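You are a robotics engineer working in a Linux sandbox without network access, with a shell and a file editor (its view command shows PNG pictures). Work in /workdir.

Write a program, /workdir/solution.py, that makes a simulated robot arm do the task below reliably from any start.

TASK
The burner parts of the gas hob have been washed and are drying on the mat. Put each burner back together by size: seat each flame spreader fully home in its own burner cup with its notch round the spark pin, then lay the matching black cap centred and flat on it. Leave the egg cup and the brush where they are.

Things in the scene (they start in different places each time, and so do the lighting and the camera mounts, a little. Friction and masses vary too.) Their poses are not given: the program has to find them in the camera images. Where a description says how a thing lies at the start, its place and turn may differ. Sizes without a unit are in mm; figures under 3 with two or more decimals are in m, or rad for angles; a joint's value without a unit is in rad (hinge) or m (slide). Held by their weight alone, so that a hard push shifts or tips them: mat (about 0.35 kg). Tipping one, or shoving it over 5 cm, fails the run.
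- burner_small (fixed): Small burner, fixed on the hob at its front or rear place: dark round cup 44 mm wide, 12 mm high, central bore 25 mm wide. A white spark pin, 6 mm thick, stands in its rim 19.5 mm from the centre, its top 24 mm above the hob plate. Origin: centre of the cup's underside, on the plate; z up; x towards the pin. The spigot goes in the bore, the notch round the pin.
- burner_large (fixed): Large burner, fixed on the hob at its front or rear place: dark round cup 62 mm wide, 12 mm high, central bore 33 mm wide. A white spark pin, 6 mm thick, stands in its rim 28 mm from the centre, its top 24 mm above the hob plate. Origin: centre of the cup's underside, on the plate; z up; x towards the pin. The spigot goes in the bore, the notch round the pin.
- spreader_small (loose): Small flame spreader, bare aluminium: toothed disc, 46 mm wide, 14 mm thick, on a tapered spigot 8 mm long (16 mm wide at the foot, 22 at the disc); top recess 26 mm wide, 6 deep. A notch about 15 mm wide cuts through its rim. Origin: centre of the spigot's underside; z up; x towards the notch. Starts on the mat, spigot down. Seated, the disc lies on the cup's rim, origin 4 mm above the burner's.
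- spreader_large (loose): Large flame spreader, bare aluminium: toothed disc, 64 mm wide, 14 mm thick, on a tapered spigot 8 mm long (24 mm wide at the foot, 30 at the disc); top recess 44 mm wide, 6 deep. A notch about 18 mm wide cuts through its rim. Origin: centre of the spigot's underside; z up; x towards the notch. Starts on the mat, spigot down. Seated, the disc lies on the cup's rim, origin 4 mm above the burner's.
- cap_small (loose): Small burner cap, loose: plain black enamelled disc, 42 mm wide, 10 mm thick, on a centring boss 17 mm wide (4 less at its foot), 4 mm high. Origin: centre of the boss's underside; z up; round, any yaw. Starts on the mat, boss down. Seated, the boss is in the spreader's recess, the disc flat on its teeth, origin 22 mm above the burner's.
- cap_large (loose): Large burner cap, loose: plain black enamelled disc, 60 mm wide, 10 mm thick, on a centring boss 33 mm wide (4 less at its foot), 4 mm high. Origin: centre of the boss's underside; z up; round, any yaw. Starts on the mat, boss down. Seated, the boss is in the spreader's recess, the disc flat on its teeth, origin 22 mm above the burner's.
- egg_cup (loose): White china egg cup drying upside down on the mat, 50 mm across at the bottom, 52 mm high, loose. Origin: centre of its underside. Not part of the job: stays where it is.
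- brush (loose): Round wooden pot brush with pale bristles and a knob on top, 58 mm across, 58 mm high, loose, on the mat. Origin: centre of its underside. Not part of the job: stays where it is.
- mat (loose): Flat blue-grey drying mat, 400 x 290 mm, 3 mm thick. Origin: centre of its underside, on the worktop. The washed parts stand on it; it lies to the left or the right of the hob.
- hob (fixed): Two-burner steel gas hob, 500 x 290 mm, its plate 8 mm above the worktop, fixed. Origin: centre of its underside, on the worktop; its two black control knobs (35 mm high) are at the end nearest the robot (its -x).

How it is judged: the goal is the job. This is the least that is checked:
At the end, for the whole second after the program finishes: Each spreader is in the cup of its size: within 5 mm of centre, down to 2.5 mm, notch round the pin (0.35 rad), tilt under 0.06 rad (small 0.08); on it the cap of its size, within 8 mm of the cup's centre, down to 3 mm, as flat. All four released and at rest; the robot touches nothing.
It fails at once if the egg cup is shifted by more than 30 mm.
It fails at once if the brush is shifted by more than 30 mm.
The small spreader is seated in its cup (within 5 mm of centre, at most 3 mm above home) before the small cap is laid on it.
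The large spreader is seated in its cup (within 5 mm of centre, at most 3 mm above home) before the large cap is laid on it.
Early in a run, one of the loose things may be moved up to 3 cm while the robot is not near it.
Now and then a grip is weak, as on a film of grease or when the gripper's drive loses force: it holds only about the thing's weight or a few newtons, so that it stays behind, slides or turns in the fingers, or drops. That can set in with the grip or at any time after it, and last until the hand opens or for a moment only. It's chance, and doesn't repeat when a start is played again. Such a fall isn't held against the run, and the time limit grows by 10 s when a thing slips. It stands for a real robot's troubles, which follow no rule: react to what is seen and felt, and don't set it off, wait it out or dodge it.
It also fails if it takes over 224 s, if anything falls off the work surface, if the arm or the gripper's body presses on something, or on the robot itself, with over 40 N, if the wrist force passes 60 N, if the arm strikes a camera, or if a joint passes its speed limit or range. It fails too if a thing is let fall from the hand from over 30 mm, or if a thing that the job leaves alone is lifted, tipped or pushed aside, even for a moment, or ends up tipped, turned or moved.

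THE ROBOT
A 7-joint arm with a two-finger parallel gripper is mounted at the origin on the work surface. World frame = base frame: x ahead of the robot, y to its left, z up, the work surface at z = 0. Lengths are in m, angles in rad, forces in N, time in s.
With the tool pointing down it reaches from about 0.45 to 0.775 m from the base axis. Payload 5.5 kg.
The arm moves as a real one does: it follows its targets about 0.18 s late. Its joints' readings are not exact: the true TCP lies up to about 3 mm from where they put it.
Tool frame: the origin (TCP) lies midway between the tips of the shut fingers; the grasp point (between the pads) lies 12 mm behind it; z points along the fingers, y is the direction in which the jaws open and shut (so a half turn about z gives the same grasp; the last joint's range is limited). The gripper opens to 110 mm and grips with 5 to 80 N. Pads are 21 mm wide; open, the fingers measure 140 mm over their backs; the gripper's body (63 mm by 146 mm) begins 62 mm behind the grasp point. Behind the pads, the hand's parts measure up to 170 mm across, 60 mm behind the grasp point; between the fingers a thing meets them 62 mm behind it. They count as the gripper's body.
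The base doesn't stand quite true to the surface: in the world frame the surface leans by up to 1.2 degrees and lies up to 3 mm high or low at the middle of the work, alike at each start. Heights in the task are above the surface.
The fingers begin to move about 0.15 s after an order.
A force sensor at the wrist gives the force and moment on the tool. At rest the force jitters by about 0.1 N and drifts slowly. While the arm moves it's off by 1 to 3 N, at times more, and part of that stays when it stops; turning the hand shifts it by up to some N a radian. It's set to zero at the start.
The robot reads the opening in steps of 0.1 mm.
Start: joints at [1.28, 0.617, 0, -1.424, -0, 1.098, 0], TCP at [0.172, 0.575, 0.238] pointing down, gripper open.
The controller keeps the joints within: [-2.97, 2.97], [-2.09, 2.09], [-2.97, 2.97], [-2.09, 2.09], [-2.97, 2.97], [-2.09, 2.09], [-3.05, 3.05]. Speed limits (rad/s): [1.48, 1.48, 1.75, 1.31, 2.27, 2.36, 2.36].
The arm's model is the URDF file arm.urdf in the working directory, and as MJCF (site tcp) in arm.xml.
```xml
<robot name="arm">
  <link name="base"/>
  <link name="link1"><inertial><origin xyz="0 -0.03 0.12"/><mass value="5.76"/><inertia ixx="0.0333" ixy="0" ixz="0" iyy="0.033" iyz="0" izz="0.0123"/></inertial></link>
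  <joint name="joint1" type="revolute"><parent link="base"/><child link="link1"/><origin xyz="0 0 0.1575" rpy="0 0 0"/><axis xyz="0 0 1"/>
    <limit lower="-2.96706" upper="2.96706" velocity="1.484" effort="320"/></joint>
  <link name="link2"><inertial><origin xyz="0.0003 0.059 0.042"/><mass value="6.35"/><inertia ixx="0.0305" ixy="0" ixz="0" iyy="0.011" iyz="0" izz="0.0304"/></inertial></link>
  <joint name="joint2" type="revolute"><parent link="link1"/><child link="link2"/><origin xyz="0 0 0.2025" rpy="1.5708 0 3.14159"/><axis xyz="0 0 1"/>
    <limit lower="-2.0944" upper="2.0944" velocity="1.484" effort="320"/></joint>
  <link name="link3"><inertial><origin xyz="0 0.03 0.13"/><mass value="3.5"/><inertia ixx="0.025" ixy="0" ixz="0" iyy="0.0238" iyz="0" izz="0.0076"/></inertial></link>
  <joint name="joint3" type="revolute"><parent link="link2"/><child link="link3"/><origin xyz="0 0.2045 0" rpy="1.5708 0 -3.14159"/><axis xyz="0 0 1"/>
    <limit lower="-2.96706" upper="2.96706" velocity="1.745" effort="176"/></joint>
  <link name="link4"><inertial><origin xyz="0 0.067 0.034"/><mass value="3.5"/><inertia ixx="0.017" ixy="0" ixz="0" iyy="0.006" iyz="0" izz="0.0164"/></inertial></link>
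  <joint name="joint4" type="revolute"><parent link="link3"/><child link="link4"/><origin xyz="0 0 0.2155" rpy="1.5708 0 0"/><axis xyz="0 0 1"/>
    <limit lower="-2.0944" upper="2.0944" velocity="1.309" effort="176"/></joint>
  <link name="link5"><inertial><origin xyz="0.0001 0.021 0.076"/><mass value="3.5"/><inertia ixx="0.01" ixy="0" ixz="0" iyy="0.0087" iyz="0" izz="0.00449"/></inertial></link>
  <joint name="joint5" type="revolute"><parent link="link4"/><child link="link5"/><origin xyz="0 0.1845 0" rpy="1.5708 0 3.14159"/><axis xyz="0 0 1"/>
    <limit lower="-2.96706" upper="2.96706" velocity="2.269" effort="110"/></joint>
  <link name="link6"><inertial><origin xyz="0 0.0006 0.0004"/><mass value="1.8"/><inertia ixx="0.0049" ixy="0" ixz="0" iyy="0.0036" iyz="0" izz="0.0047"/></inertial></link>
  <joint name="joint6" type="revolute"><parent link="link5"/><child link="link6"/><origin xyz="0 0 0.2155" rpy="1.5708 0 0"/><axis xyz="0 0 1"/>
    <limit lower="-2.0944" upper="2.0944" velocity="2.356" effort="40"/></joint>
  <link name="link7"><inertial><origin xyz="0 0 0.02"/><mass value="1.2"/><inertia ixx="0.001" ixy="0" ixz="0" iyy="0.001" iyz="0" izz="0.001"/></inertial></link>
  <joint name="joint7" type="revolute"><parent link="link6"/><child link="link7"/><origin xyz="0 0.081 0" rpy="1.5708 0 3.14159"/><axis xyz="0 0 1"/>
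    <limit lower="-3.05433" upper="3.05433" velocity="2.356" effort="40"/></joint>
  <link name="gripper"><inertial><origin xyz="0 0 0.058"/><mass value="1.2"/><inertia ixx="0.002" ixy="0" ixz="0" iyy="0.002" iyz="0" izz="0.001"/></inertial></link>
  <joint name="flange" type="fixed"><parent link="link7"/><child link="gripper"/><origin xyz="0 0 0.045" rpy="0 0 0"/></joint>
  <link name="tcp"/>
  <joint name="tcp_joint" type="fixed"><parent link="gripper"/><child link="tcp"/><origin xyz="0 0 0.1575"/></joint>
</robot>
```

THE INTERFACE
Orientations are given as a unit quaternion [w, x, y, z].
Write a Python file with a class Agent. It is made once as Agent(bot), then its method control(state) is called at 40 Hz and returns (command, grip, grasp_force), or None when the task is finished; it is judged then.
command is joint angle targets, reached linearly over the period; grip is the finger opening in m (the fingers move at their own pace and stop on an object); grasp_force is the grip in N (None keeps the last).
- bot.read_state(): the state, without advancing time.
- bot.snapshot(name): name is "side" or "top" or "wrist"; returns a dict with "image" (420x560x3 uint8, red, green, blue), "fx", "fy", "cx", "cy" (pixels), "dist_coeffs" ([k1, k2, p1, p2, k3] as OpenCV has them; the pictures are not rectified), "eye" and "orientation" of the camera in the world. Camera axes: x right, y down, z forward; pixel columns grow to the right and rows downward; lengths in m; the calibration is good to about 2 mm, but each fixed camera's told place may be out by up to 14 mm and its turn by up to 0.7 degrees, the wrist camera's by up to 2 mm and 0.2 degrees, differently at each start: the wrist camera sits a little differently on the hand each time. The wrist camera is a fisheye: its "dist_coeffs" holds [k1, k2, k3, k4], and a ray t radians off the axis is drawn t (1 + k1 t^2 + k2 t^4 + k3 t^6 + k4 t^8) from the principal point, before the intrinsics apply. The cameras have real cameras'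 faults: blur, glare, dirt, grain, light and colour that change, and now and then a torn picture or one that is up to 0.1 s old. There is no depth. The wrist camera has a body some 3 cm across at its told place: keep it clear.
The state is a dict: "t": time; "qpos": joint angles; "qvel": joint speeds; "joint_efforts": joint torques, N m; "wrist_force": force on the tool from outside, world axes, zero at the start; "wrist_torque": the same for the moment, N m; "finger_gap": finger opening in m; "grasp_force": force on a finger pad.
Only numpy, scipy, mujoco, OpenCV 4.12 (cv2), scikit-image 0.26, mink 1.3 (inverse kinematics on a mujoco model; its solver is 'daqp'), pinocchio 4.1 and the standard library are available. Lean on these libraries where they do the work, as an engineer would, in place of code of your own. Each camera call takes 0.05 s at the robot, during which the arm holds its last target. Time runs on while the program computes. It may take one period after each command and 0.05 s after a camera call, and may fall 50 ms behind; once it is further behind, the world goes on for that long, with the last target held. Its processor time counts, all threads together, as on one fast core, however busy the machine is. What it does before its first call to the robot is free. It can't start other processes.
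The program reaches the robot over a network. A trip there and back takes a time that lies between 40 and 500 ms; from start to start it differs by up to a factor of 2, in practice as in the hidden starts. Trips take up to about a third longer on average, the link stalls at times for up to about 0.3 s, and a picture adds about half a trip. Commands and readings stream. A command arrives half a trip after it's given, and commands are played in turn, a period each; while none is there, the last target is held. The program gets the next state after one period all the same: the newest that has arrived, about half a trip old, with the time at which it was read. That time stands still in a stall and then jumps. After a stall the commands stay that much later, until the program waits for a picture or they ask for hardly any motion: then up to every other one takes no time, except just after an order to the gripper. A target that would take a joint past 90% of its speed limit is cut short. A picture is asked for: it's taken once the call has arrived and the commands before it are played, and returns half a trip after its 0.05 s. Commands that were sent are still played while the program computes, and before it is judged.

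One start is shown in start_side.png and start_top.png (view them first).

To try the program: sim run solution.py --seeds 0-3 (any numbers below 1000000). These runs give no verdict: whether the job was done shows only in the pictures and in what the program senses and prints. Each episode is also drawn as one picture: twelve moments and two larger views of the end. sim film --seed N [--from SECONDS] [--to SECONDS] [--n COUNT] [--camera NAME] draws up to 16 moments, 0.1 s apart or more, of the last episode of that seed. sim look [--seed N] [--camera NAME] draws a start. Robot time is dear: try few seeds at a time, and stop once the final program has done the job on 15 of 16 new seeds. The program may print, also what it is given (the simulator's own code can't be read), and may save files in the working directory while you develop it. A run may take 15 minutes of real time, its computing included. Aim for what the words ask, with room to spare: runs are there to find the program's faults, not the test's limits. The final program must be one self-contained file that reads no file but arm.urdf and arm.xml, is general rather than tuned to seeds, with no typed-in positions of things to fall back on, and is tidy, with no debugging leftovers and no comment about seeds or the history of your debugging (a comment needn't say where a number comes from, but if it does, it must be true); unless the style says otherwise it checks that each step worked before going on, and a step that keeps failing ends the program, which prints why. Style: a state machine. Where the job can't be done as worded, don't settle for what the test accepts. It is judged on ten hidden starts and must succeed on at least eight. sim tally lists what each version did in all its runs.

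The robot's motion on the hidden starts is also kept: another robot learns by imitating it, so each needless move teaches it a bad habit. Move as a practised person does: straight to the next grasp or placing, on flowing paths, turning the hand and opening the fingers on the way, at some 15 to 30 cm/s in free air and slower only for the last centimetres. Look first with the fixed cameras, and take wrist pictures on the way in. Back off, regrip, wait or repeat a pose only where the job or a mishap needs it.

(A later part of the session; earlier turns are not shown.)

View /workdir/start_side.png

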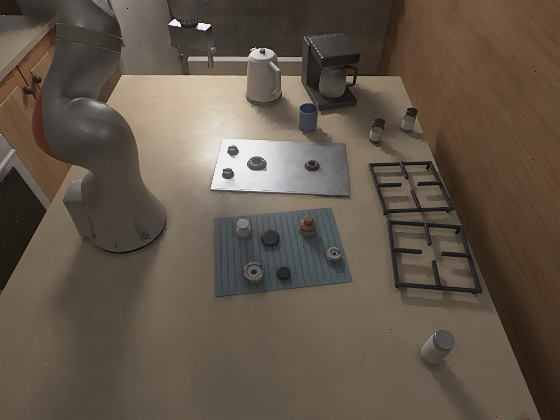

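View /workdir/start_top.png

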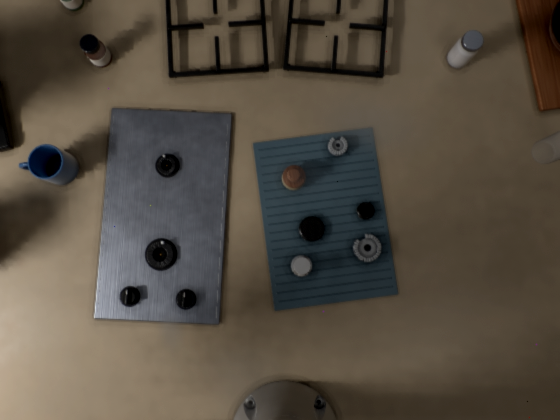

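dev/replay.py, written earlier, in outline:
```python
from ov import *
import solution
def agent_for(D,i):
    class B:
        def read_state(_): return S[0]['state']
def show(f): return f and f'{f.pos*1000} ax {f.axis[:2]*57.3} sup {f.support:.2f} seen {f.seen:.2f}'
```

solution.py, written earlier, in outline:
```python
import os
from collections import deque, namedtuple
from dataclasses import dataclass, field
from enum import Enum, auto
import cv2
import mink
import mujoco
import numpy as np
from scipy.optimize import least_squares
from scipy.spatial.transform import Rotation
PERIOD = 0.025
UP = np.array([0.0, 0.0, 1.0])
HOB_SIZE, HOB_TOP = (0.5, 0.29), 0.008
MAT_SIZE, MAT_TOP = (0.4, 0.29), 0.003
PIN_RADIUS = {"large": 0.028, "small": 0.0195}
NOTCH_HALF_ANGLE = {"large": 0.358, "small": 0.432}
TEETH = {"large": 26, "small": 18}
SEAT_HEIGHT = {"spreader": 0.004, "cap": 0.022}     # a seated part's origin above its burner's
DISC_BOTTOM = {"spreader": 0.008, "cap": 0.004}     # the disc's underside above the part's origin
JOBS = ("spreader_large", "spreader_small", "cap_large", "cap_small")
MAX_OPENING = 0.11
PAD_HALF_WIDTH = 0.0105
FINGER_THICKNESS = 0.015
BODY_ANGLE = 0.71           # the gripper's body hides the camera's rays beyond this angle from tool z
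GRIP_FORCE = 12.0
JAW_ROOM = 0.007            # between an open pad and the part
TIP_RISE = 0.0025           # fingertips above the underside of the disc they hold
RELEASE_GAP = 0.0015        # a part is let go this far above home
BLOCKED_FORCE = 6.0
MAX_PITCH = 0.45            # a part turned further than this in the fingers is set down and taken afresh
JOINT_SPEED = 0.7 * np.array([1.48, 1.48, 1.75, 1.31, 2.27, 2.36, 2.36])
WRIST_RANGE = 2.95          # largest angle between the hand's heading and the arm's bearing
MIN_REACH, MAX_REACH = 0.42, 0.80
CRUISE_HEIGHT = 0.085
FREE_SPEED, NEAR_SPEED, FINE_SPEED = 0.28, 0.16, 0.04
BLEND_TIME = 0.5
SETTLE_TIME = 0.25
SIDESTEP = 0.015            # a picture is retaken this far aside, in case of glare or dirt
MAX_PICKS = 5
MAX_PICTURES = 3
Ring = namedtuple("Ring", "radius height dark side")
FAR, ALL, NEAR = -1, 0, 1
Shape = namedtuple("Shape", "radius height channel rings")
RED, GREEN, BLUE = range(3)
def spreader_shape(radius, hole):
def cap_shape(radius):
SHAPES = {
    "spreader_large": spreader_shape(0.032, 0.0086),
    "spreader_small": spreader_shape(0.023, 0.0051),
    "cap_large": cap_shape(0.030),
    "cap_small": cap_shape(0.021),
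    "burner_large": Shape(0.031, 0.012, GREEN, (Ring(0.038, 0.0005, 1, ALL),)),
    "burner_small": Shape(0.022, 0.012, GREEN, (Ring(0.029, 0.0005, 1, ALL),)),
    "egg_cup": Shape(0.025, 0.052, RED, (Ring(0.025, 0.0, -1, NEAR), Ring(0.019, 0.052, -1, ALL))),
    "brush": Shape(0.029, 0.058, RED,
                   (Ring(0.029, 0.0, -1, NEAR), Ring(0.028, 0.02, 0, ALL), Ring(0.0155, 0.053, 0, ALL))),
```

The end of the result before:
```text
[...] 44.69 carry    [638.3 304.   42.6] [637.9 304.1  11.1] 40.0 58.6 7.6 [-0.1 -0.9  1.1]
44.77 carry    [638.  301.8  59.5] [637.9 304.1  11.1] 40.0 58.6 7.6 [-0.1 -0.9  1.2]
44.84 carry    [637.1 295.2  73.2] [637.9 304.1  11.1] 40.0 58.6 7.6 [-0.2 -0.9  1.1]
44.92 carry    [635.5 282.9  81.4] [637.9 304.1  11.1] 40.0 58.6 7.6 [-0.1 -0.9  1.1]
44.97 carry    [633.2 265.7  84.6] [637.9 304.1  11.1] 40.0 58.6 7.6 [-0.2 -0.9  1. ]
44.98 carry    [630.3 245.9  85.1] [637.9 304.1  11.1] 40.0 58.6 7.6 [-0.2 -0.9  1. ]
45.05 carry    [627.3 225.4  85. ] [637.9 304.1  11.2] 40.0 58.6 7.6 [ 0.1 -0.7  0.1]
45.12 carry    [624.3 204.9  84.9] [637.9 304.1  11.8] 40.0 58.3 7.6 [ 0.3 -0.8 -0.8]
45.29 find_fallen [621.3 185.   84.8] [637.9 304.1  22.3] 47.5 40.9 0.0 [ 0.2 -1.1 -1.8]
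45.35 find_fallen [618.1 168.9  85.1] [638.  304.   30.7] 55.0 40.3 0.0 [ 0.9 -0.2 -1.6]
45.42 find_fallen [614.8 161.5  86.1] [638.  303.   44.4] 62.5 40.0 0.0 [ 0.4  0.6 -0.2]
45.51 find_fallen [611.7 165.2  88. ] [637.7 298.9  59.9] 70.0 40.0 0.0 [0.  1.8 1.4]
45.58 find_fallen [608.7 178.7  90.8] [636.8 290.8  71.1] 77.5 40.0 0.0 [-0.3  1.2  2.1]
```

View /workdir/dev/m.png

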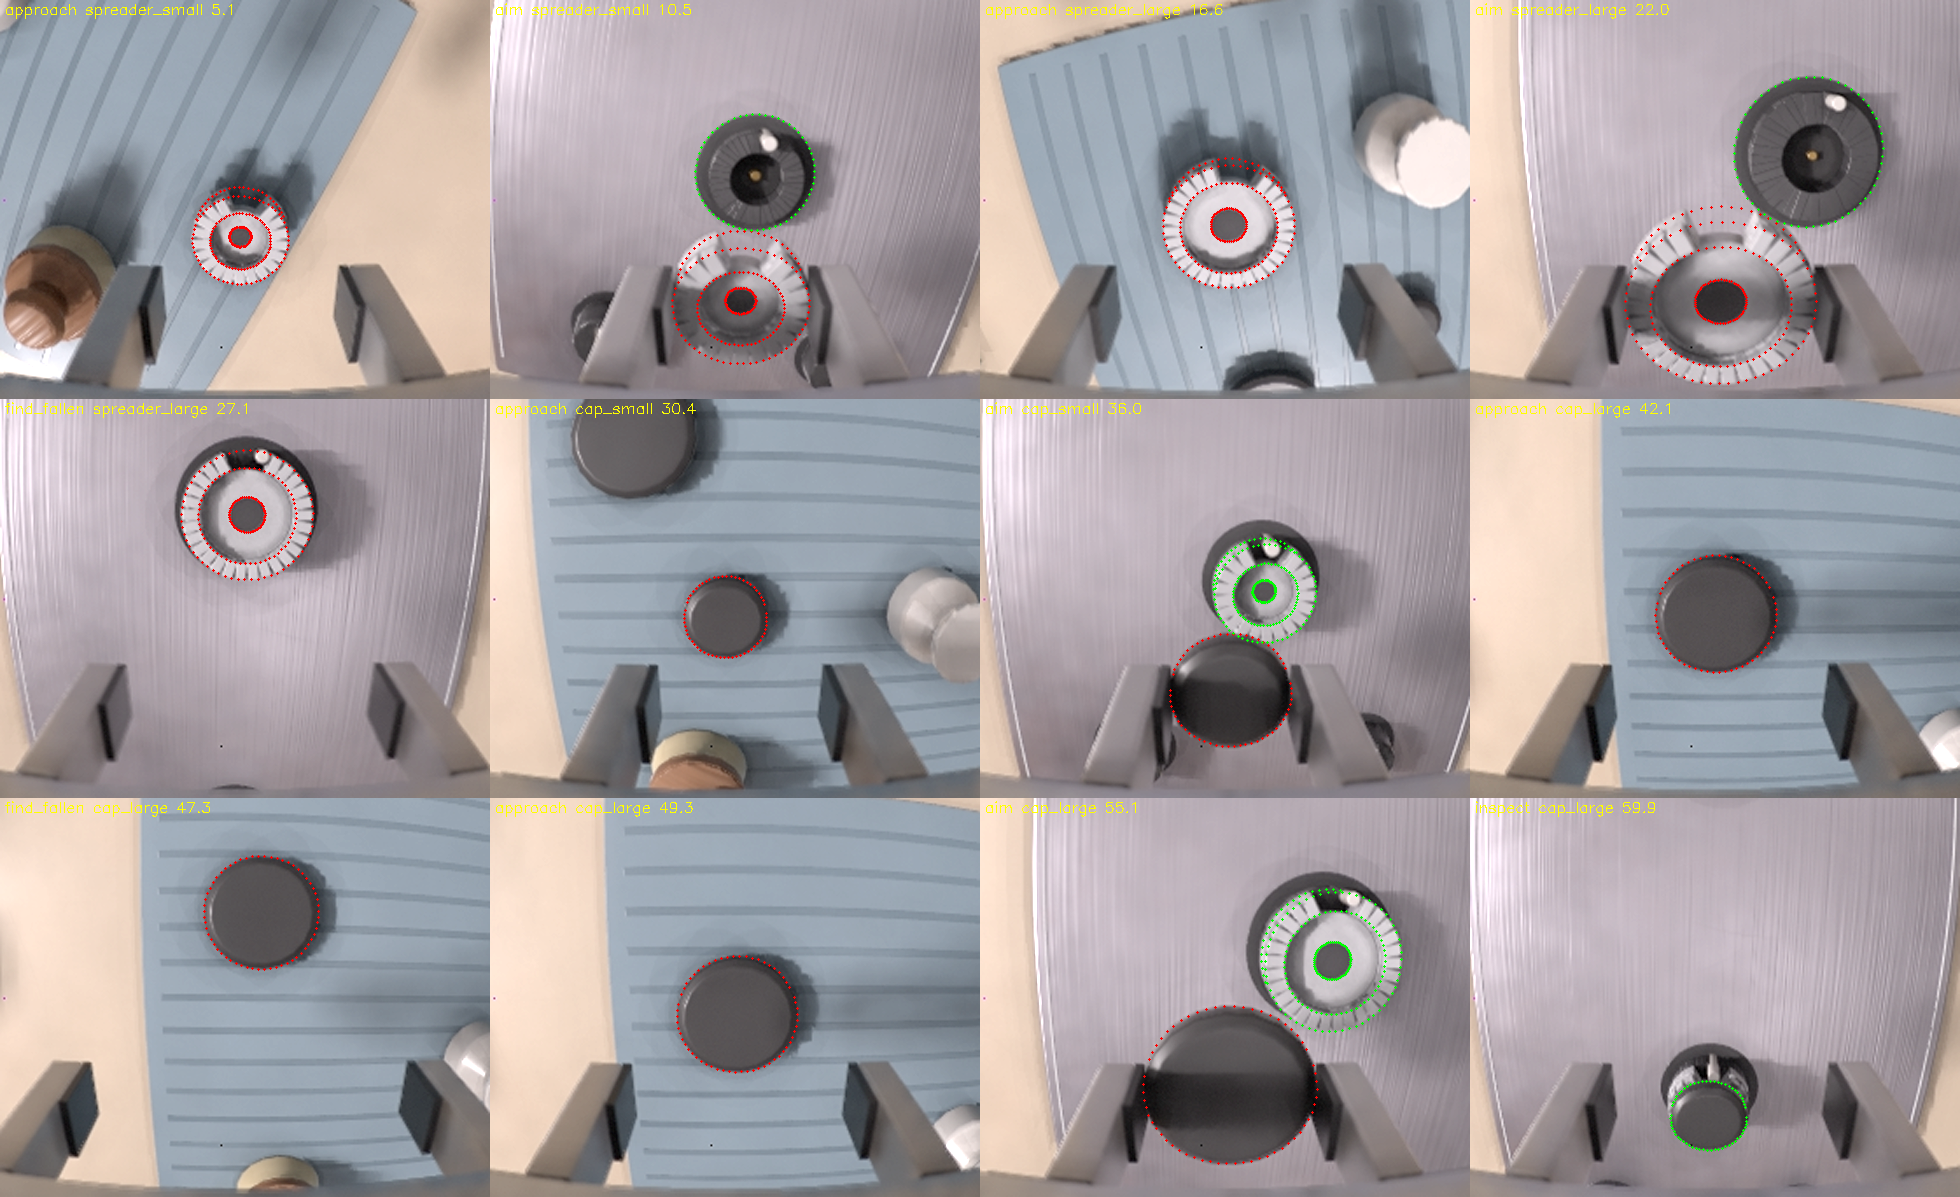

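```bash
cd /workdir; cat > dev/yaw.py <<'E'
from replay import *
def curve(view, spreader, pos, axis, yaw):
    half, teeth = NOTCH_HALF_ANGLE[spreader.size], TEETH[spreader.size]
    pitch = 2 * (np.pi - half) / teeth
    turns = np.radians(np.arange(-25,25.1,.5))
    slots = yaw + turns[:, None] + half + pitch * np.arange(0, teeth+1)
    radii = spreader.shape.radius - np.array([0.002, 0.003, 0.004])
    def brightness(angles):
        points = pos + axis * spreader.shape.height + radii[:, None, None, None] * (direction(angles) @ frame(axis).T)
        return np.log(view.colours(points).mean((0, 3)) + 8)
    l,r=brightness(slots - 0.3 * pitch), brightness(slots + 0.3 * pitch)
    depth = np.clip(np.minimum(l,r) - brightness(slots),-.15,.15)
    sc=depth[:,1:-1].sum(1)-depth[:,[0,-1]].clip(0).sum(1)
    pk=[i for i in range(1,len(sc)-1) if sc[i]>=sc[max(0,i-8):i+9].max()]
    return [(float(np.degrees(turns[i]).round(1)),round(float(sc[i]),2)) for i in pk]
for f in sorted(glob.glob('dev/data/r_*')+glob.glob('dev/old/r_*')):
    D=load(f); print(f)
    for i,s in enumerate(D['shots']):
        if i<2 or s['cam']!='wrist' or not s['part'].startswith('sp') or s['st'] not in('aim','approach'): continue
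        a,v=agent_for(D,i)
        if s['st']=='aim':
            y=a.hold.yaw; a.measure_hold(v); print('  hold',s['part'],round(np.degrees(a.hold.pitch)),curve(v,a.part,v.to_world(a.hold.pos),v.tool_rotation@a.hold.axis,y+s['pose'][3]))
        elif not a.part.fallen:
            ft=a.find_standing(v,a.part,.055)
            if ft: print('  mat ',s['part'],curve(v,a.part,ft.pos,ft.axis,notch_yaw(v,a.part,ft.pos,ft.axis)))
E
python dev/yaw.py
cat > dev/bias.py <<'E'
from replay import *
import solution,collections
R=collections.defaultdict(list)
for f in sorted(glob.glob('dev/data/r_*')):
    D=load(f); S=D['shots']; T=S[-1]['things']
    pl=lambda p:-.02*(p[0]-.5)+.0055*p[1]
    offs=[T[k]['pos'][2]-.008-pl(T[k]['pos']) for k in('burner_large','burner_small')]; off=np.mean(offs); R['burner L-S, off, mountz'].append([offs[0]-offs[1],off,S[-1]['err'][2]])
    for i,s in enumerate(S):
        if i<2 or s['cam']!='wrist': continue
        a,v=agent_for(D,i); p=a.part
        if s['st']=='approach' and not p.fallen:
            ft=a.find_standing(v,p,.055)
            if ft: R['mat '+p.name].append([0,0,ft.pos[2]-.003-off-pl(ft.pos)])
            q=s['fits'][-1][1][0]; dz=q[2]-.003-off-pl(q)
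        if s['st']=='aim' and p.picks==1:
            h=a.hold; a.measure_hold(v); R['held '+p.name].append(a.hold.pos-h.pos-[dz*.4,0,dz])
        for th in ([a.spreader] if s['st']=='aim' and p.kind=='cap' else [a.scene.things[k] for k in JOBS[2:]] if s['st']=='inspect' else []):
            home=a.scene.things['burner_'+th.size].pos+SEAT_HEIGHT[th.kind]*UP
            ft=refine(v,th.shape,search(v,th.shape,home+disc_grid(.01,.001),UP)[1],UP,.006,.1)
            R['seated '+th.name].append([distance(ft.pos,home),np.degrees(tilt(ft.axis))/1000,ft.pos[2]-home[2],ft.support/100])
for k in sorted(R): x=np.array(R[k])*1000; print(f'{k:26}',len(x),'mean',x.mean(0),'sd',x.std(0),'min',x.min(0),'max',x.max(0))
E
python dev/bias.py
```

```text
dev/data/r_1799219286991397991.pkl
  mat  spreader_small [(-18.5, 2.1), (-10.5, -1.77), (-1.5, 2.55), (-1.0, 2.55), (6.5, -1.63), (15.0, 2.06), (24.0, -1.64)]
  hold spreader_small 0 [(-18.5, 0.59), (-8.5, -1.08), (-1.0, 0.73), (9.0, -1.02), (16.0, 0.42)]
  mat  spreader_large [(-24.0, 3.09), (-12.0, 3.3), (0.0, 3.75), (0.5, 3.75), (13.0, 3.28), (24.5, 3.23)]
  hold spreader_large 0 [(-23.5, -1.92), (-17.0, 2.61), (-4.5, 2.86), (8.0, 2.82), (20.0, 2.63)]
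dev/data/r_1799219287002997000.pkl
  mat  spreader_small [(-22.0, 2.29), (-13.0, -1.27), (-3.5, 2.53), (4.0, -1.15), (12.0, 2.25), (21.5, -1.24)]
  hold spreader_small 0 [(-17.0, 0.88), (-8.5, -1.51), (0.5, 0.87), (9.0, -1.5), (17.5, 0.67)]
  mat  spreader_large [(-15.5, 3.36), (-2.5, 3.71), (9.0, 3.31), (21.5, 3.08)]
  hold spreader_large 0 [(-13.0, 1.23), (-0.5, 1.31), (12.0, 0.96), (24.0, 0.87)]
dev/data/r_1799219287036261438.pkl
  mat  spreader_small [(-23.0, -1.7), (-15.0, 2.12), (2.0, 2.54), (19.0, 2.04)]
  hold spreader_small 0 [(-17.0, 0.46), (-8.5, -1.38), (0.0, 0.83), (9.0, -1.27), (16.5, 0.66)]
  mat  spreader_large [(-23.0, 3.16), (-10.5, 3.38), (1.5, 3.75), (13.0, 3.43)]
  hold spreader_large 0 [(-24.5, 0.97), (-12.5, 1.13), (0.0, 1.19), (12.0, 1.11), (24.5, 0.85)]
dev/data/r_1799219287077817326.pkl
  mat  spreader_small [(-20.5, -1.23), (-12.0, 2.19), (-3.0, -1.31), (5.0, 2.51), (14.0, -1.35), (22.0, 2.05)]
  hold spreader_small 0 [(-17.5, 1.41), (-9.0, -0.98), (0.0, 1.66), (8.0, -0.97), (17.0, 1.64)]
  mat  spreader_large [(-23.0, 3.1), (-11.5, 3.3), (-11.0, 3.3), (0.5, 3.75), (1.0, 3.75), (13.0, 3.29)]
  hold spreader_large 0 [(-13.0, 1.78), (-1.0, 1.8), (11.0, 1.61), (23.0, 1.43)]
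dev/old/r_1799218894981139327.pkl
  mat  spreader_large [(-14.0, 3.3), (-13.5, 3.3), (-2.0, 3.75), (-1.5, 3.75), (-1.0, 3.75), (10.0, 3.34), (22.5, 3.12)]
  hold spreader_large 0 [(-14.0, 2.24), (-1.0, 2.35), (11.0, 2.0), (23.5, 1.8)]
  mat  spreader_small [(-24.5, -1.75), (-17.0, 2.22), (-9.0, -1.73), (0.0, 2.55), (0.5, 2.55), (1.0, 2.55), (8.5, -1.65), (17.5, 2.1), (18.0, 2.1)]
  hold spreader_small -1 [(-18.5, 1.44), (-10.0, -1.66), (-1.0, 1.56), (8.0, -1.51), (16.0, 1.28)]
  hold spreader_small 12 [(-24.0, -1.13), (-16.0, 0.97), (-6.5, -1.13), (2.5, 1.05), (10.5, -1.17), (19.5, 0.66)]
  hold spreader_small 19 [(-24.0, 0.67), (-6.5, 0.52), (10.5, 0.39)]
  hold spreader_small -27 [(-17.0, 1.78), (-8.5, -1.31), (0.5, 2.03), (9.0, -1.26), (17.5, 1.76)]
  hold spreader_small -36 [(-20.5, -0.3), (-4.0, 0.02), (13.5, 0.11)]
dev/old/r_1799218894990161906.pkl
  mat  spreader_small [(-19.5, 2.09), (-2.0, 2.51), (14.5, 2.09), (22.5, -1.59)]
  hold spreader_small 0 [(-20.5, 2.09), (-11.5, -1.03), (-3.0, 2.39), (5.5, -1.0), (14.0, 1.95), (23.0, -0.97)]
  hold spreader_small -13 [(-23.5, -1.33), (-15.5, 1.88), (-6.5, -1.21), (2.0, 1.9), (10.5, -1.13), (19.0, 1.68)]
dev/old/r_1799219091950095846.pkl
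  mat  spreader_small [(-17.0, 2.11), (0.0, 2.48), (17.5, 2.04)]
  hold spreader_small 0 [(-18.5, 0.64), (-8.0, -0.96), (-1.5, 1.14), (9.0, -0.84), (16.0, 1.17)]
  mat  spreader_large [(-13.5, 3.44), (-1.0, 3.75), (-0.5, 3.75), (11.5, 3.3), (24.0, 3.17)]
  hold spreader_large 0 [(-24.5, 3.27), (-12.5, 3.42), (0.0, 3.68), (12.0, 3.35), (24.0, 3.05)]
  hold spreader_large 0 [(-24.5, 3.31), (-12.0, 3.38), (0.5, 3.4), (13.0, 3.1)]
dev/old/r_1799219091962619606.pkl
  mat  spreader_large [(-13.5, 3.29), (-2.0, 3.75), (-1.5, 3.75), (-1.0, 3.75), (-0.5, 3.75), (10.5, 3.3), (11.0, 3.3), (11.5, 3.3), (23.5, 3.13)]
  hold spreader_large 0 [(-23.5, 2.71), (-11.5, 2.9), (1.0, 3.09), (13.5, 2.75)]
burner L-S, off, mountz    4 mean [-0.1  1.4 -1.2] sd [0.1 0.4 0.9] min [-0.3  0.8 -2.3] max [0.  2.  0.1]
held cap_large             3 mean [-0.9 -0.  -1.2] sd [0.3 0.1 0.5] min [-1.2 -0.1 -1.7] max [-0.4  0.  -0.5]
held cap_small             4 mean [-0.9  0.  -1.2] sd [0.3 0.1 0.3] min [-1.3 -0.  -1.5] max [-0.4  0.2 -0.8]
held spreader_large        4 mean [-0.  -0.   0.1] sd [0.5 0.  0.5] min [-0.6 -0.1 -0.5] max [0.7 0.  1. ]
held spreader_small        4 mean [ 0.6 -0.1  0.9] sd [0.4 0.  0.5] min [-0.1 -0.1  0.1] max [ 1.  -0.   1.5]
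mat cap_large              4 mean [0.  0.  1.3] sd [0.  0.  0.6] min [0.  0.  0.5] max [0. 0. 2.]
mat cap_small              4 mean [ 0.   0.  -0.2] sd [0.  0.  0.1] min [ 0.   0.  -0.3] max [ 0.   0.  -0.1]
mat spreader_large         4 mean [ 0.   0.  -0.3] sd [0.  0.  0.4] min [ 0.   0.  -0.8] max [0.  0.  0.2]
mat spreader_small         4 mean [ 0.   0.  -1.2] sd [0.  0.  0.4] min [ 0.   0.  -1.6] max [ 0.   0.  -0.6]
seated cap_large           4 mean [1.  1.7 0.9 8.1] sd [0.5 1.2 0.3 0.7] min [0.4 0.5 0.4 7.2] max [1.8 3.8 1.3 8.8]
seated cap_small           4 mean [ 1.8  1.5 -0.5  8.4] sd [0.2 1.2 0.2 0.5] min [ 1.5  0.2 -0.9  7.8] max [ 1.9  3.2 -0.3  8.9]
seated spreader_large      4 mean [1.1 2.2 0.3 8.3] sd [0.2 0.2 1.4 0.2] min [ 0.9  1.9 -1.2  8. ] max [1.4 2.4 1.9 8.5]
seated spreader_small      4 mean [1.3 2.6 0.7 8. ] sd [0.5 0.5 1.1 0.2] min [ 0.7  2.  -0.6  7.8] max [2.  3.4 2.3 8.2]
```

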